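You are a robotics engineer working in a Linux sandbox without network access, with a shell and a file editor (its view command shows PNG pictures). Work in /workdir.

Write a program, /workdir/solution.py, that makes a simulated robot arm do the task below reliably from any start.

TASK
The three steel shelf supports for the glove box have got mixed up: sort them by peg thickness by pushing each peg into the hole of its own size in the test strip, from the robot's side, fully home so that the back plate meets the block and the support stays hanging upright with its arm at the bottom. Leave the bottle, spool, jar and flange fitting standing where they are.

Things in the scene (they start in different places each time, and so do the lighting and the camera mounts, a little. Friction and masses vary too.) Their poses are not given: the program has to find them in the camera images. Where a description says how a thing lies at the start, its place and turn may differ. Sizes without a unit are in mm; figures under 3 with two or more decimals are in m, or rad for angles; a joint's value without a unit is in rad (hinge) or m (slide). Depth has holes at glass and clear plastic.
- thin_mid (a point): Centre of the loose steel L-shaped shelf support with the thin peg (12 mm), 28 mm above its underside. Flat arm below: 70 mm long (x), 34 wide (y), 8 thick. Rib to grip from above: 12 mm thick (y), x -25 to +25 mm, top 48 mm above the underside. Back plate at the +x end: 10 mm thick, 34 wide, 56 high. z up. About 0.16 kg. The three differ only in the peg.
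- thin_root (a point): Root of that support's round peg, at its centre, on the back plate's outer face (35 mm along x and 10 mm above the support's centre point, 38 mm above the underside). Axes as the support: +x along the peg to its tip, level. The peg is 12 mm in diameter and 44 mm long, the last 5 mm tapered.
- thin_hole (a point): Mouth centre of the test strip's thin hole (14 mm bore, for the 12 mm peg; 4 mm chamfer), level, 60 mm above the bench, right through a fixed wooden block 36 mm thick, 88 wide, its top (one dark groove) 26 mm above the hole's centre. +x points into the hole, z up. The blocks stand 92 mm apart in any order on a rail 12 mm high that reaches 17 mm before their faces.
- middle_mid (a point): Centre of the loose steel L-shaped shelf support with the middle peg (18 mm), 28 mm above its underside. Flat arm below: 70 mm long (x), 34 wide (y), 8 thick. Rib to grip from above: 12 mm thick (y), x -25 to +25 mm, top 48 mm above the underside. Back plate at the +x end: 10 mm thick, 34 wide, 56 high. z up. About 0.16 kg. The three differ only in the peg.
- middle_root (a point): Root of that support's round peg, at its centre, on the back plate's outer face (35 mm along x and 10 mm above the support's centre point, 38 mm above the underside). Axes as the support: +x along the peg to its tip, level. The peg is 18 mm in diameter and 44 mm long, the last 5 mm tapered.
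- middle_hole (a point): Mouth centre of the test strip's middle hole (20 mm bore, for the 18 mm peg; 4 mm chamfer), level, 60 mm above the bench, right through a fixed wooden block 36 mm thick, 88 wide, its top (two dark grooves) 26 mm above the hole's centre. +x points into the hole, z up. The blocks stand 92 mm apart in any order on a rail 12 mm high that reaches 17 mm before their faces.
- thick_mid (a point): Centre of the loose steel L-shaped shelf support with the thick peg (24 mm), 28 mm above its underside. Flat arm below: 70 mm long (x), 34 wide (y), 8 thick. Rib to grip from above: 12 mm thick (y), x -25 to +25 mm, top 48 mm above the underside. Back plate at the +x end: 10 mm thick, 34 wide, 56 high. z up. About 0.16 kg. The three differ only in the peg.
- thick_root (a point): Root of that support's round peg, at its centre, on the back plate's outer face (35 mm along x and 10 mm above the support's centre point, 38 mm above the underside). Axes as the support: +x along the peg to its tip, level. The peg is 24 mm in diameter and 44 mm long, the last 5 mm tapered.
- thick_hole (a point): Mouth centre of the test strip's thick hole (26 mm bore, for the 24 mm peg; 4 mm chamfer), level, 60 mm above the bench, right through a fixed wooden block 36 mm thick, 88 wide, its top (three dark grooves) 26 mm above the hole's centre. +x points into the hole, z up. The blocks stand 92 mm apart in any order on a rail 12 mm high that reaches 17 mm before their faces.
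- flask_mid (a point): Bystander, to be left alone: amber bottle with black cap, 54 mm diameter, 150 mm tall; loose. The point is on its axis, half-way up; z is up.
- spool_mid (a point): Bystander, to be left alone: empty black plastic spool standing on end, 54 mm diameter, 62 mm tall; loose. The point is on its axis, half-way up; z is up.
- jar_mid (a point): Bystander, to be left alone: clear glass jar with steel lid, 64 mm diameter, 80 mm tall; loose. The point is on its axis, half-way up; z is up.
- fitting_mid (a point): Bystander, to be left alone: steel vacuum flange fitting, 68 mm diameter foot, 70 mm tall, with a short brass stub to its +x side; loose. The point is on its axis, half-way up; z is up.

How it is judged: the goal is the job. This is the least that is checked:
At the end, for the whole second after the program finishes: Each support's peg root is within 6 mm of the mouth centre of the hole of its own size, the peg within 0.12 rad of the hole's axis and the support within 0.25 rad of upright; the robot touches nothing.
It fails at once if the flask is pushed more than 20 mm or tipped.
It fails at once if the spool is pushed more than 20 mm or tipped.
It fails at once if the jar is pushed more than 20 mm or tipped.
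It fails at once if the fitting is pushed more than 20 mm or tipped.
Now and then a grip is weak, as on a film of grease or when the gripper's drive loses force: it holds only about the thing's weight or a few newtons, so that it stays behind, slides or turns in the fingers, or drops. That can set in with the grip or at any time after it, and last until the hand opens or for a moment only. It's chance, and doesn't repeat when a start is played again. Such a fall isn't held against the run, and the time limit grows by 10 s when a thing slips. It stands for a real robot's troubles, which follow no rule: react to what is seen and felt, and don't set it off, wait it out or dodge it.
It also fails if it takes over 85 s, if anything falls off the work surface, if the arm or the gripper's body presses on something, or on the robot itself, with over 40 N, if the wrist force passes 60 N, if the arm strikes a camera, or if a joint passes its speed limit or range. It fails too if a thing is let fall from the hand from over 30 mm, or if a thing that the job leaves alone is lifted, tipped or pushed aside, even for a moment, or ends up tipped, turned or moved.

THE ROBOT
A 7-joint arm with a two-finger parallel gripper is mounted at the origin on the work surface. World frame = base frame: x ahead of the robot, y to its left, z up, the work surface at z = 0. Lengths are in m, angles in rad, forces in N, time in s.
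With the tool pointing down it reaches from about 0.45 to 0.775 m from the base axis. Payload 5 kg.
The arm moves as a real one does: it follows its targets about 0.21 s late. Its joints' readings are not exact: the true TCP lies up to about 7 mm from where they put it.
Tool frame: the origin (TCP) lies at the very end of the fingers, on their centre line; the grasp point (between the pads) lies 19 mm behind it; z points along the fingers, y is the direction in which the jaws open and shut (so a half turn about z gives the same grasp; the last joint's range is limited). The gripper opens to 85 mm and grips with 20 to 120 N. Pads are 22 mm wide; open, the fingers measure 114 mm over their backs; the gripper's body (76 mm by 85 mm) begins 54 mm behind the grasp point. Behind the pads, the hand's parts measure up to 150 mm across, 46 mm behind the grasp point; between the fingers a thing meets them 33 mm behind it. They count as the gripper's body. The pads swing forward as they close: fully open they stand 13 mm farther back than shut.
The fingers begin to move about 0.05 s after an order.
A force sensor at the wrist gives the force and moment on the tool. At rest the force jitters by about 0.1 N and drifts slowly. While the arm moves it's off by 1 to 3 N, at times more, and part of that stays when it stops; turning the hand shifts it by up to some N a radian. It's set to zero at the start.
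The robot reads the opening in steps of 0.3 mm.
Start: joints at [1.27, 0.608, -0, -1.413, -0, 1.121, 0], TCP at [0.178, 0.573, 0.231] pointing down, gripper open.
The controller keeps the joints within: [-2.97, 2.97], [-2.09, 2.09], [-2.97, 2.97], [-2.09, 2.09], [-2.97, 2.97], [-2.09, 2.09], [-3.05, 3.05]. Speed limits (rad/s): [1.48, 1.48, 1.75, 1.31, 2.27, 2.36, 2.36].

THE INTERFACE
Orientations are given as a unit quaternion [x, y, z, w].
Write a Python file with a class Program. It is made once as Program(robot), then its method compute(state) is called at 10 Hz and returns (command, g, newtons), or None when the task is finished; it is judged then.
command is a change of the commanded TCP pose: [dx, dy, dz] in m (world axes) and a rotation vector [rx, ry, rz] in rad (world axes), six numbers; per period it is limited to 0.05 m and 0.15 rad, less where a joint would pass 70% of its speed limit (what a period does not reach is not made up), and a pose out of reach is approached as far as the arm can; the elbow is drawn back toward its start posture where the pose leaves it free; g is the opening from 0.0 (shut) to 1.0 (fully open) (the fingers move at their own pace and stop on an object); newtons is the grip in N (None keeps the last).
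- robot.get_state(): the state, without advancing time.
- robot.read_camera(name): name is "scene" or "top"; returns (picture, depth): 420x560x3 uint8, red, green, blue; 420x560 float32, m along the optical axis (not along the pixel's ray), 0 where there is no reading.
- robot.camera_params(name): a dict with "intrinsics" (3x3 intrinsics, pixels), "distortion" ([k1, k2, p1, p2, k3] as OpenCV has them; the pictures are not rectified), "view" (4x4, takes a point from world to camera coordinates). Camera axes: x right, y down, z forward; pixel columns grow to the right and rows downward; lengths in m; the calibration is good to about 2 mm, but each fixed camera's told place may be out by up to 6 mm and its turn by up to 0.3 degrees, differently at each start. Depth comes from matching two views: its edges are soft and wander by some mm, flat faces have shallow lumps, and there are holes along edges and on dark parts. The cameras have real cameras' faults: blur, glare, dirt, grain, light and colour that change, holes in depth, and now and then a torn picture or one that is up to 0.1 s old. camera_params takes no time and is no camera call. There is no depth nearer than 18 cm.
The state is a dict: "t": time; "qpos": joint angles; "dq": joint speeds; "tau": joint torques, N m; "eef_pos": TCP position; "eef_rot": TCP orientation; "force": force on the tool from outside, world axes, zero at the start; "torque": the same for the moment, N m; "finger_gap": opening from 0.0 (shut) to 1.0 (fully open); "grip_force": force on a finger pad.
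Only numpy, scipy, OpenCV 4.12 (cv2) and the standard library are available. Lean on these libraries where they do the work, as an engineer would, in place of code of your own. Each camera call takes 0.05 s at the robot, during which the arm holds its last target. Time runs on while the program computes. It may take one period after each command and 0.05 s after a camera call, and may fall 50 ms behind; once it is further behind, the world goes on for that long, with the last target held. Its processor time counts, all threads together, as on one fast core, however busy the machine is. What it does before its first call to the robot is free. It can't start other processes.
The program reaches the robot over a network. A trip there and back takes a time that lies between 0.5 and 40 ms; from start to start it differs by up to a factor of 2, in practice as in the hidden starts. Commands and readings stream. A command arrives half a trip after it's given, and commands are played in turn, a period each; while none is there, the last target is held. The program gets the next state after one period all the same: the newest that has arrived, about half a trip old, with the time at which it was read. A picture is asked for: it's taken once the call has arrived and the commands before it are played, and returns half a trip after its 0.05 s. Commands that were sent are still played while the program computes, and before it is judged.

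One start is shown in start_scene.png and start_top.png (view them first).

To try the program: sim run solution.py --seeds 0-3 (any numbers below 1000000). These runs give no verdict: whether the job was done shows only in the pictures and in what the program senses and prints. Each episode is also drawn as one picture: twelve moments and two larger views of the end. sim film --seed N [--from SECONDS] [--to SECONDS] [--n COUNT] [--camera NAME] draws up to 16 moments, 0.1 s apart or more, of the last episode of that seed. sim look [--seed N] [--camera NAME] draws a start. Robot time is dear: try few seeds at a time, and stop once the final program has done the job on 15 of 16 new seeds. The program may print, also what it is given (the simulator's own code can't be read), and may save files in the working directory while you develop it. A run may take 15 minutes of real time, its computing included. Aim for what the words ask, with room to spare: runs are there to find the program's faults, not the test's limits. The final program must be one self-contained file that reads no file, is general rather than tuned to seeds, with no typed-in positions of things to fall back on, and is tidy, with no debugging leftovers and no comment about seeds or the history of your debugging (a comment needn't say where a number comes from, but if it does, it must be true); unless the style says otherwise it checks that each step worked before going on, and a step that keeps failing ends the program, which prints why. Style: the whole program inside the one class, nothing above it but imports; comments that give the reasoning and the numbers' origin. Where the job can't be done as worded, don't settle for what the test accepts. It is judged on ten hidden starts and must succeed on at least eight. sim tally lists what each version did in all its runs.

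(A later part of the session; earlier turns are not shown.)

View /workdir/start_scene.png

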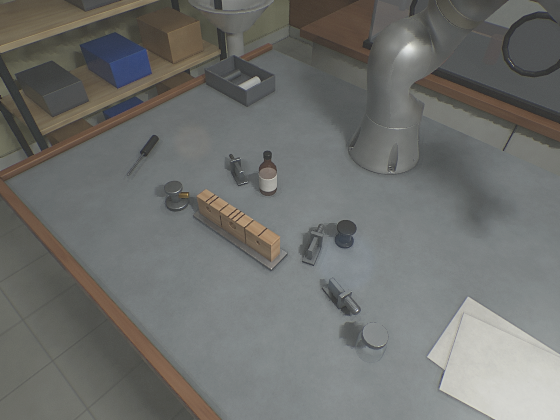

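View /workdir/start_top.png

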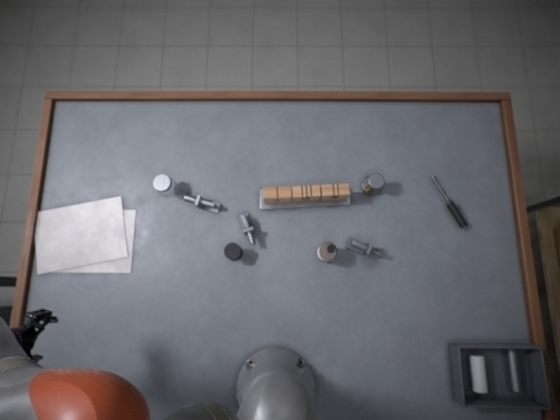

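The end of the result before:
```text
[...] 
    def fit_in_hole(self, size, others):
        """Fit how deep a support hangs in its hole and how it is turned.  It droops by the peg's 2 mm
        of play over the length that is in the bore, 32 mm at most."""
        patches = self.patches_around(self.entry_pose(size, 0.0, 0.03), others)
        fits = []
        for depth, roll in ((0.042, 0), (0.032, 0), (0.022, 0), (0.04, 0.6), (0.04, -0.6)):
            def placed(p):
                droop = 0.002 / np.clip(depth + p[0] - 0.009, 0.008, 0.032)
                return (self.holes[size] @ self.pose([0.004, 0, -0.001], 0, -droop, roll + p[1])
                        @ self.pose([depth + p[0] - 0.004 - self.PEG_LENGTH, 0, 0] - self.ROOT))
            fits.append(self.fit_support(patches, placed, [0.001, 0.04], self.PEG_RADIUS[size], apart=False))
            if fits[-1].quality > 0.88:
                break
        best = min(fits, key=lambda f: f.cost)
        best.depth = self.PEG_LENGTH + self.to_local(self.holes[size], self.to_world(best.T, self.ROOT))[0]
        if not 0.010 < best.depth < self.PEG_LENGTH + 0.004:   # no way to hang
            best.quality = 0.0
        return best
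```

```bash
cd /workdir && sim run solution.py --seeds 104-107
```

```text
seed 104: ran (51.76 s, 1.13 s of it while the program computed)
  peaks (forces smoothed over 0.04 s; joint_speed as a share of its limit): {'wrist_N': 17.25, 'joint_speed': 0.46}
  printed:
    49.7 s: seen: thin 39.3 mm in, roll +0.01; middle 40.9 mm in, roll +0.02; thick 41.4 mm in, roll +0.06.
    49.7 s: all three supports are home.
seed 105: ran (56.19 s, 1.43 s of it while the program computed)
  peaks (forces smoothed over 0.04 s; joint_speed as a share of its limit): {'wrist_N': 15.19, 'joint_speed': 0.54}
  printed:
    54.1 s: seen: thin 39.8 mm in, roll -0.02; middle 41.6 mm in, roll -0.01; thick 39.5 mm in, roll -0.02.
    54.1 s: all three supports are home.
seed 106: ran (55.53 s, 1.41 s of it while the program computed)
  peaks (forces smoothed over 0.04 s; joint_speed as a share of its limit): {'wrist_N': 17.24, 'joint_speed': 0.55}
  printed:
    53.5 s: seen: thin 42.2 mm in, roll +0.00; middle 41.8 mm in, roll +0.01; thick 41.2 mm in, roll +0.06.
    53.5 s: all three supports are home.
seed 107: ran (65.84 s, 2.57 s of it while the program computed)
  peaks (forces smoothed over 0.04 s; joint_speed as a share of its limit): {'wrist_N': 20.35, 'joint_speed': 0.55}
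  printed:
    39.9 s: the thin support has left the hand.
    42.4 s: seen: thin on the bench, roll +0.00; middle 40.3 mm in, roll -0.02; thick 40.4 mm in, roll +0.05.
    63.7 s: seen: thin 41.5 mm in, roll -0.03; middle 40.9 mm in, roll -0.05; thick 40.9 mm in, roll +0.06.
    63.7 s: all three supports are home.
seed 104 drawn, picture: /workdir/pics/film_71_104.png
seed 105 drawn, picture: /workdir/pics/film_71_105.png
seed 106 drawn, picture: /workdir/pics/film_71_106.png
seed 107 drawn, picture: /workdir/pics/film_71_107.png
4 run
```

View /workdir/pics/film_71_104.png

View /workdir/pics/film_71_107.png

```bash
cd /workdir && sim film --seed 107 --from 37.5 --to 40.5 --n 16 --camera scene
```

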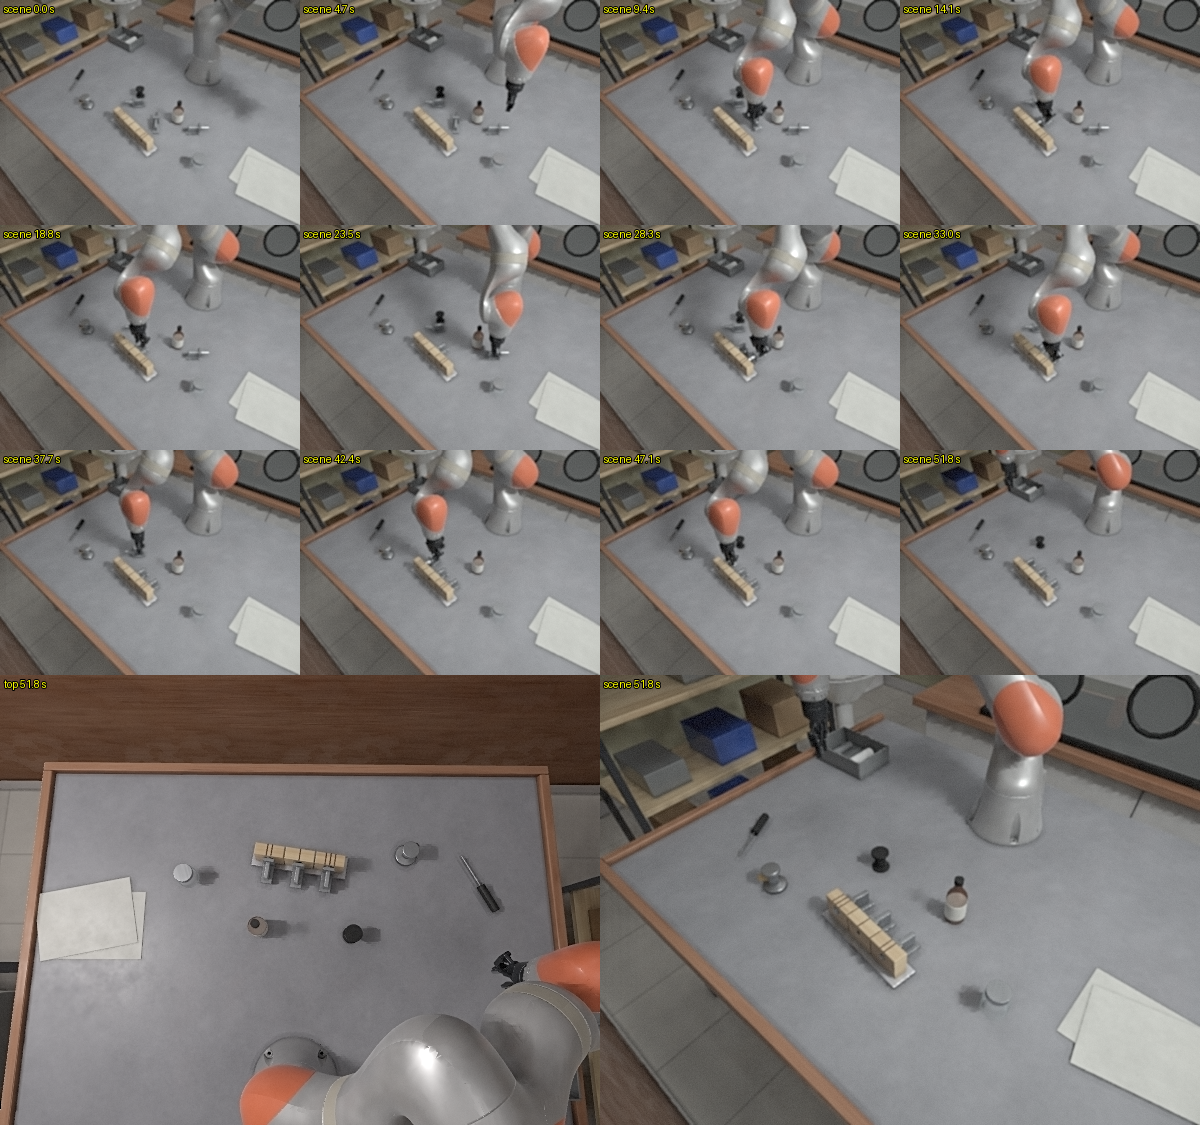

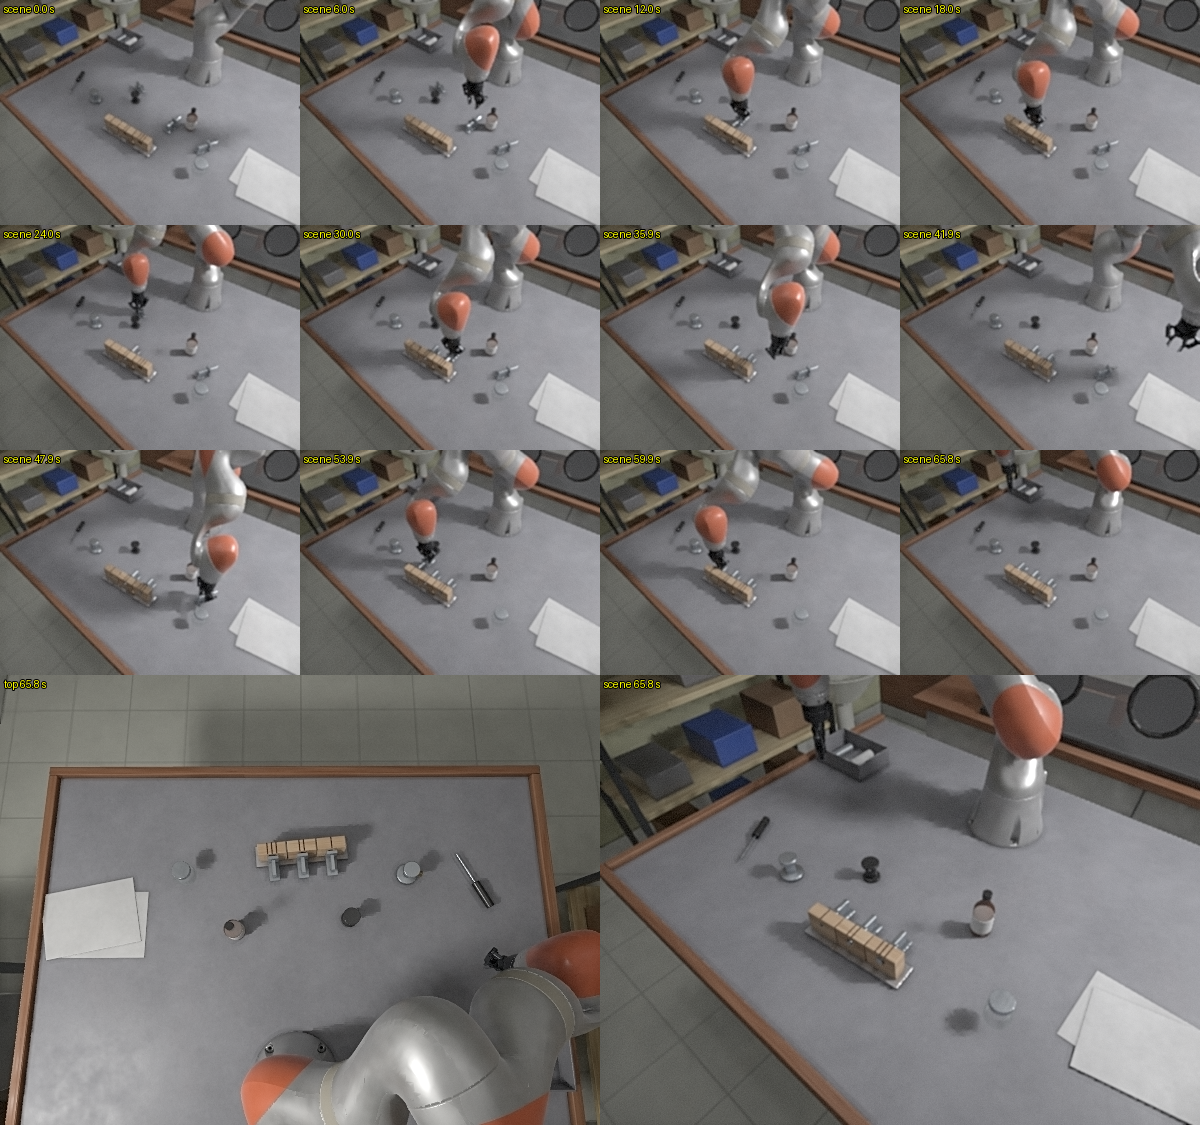

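```text
picture: /workdir/pics/part_0_107.png
```

View /workdir/pics/part_0_107.png

```bash
cd /workdir && sim run solution.py --seeds 108-111
```

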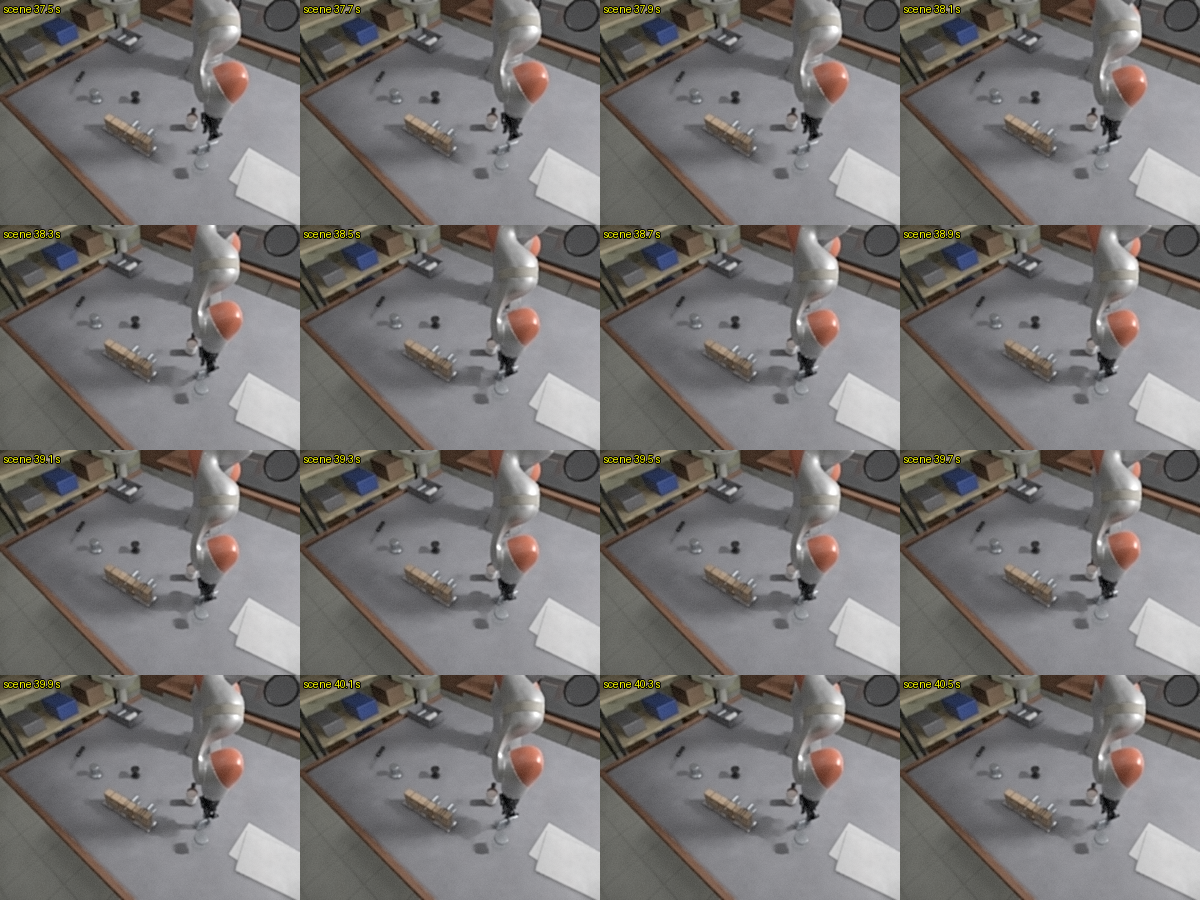

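```text
seed 108: ran (54.88 s, 0.92 s of it while the program computed)
  peaks (forces smoothed over 0.04 s; joint_speed as a share of its limit): {'wrist_N': 19.51, 'joint_speed': 0.57}
  printed:
    52.8 s: seen: thin 42.3 mm in, roll -0.08; middle 41.6 mm in, roll -0.04; thick 41.9 mm in, roll +0.03.
    52.8 s: all three supports are home.
seed 109: ran (52.19 s, 0.99 s of it while the program computed)
  peaks (forces smoothed over 0.04 s; joint_speed as a share of its limit): {'wrist_N': 18.1, 'joint_speed': 0.54}
  printed:
    50.1 s: seen: thin 41.3 mm in, roll +0.03; middle 40.7 mm in, roll -0.01; thick 42.0 mm in, roll -0.00.
    50.1 s: all three supports are home.
seed 110: ran (52.63 s, 1.07 s of it while the program computed)
  peaks (forces smoothed over 0.04 s; joint_speed as a share of its limit): {'wrist_N': 15.73, 'joint_speed': 0.54}
  printed:
    50.7 s: seen: thin 39.4 mm in, roll -0.03; middle 40.5 mm in, roll -0.01; thick 41.9 mm in, roll +0.01.
    50.7 s: all three supports are home.
seed 111: ran (56.32 s, 1.62 s of it while the program computed)
  peaks (forces smoothed over 0.04 s; joint_speed as a share of its limit): {'wrist_N': 15.91, 'joint_speed': 0.53}
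  printed:
    54.1 s: seen: thin 39.6 mm in, roll -0.00; middle 42.5 mm in, roll -0.04; thick 41.1 mm in, roll -0.08.
    54.1 s: all three supports are home.
seed 108 drawn, picture: /workdir/pics/film_75_108.png
seed 109 drawn, picture: /workdir/pics/film_75_109.png
seed 110 drawn, picture: /workdir/pics/film_75_110.png
seed 111 drawn, picture: /workdir/pics/film_75_111.png
4 run
```

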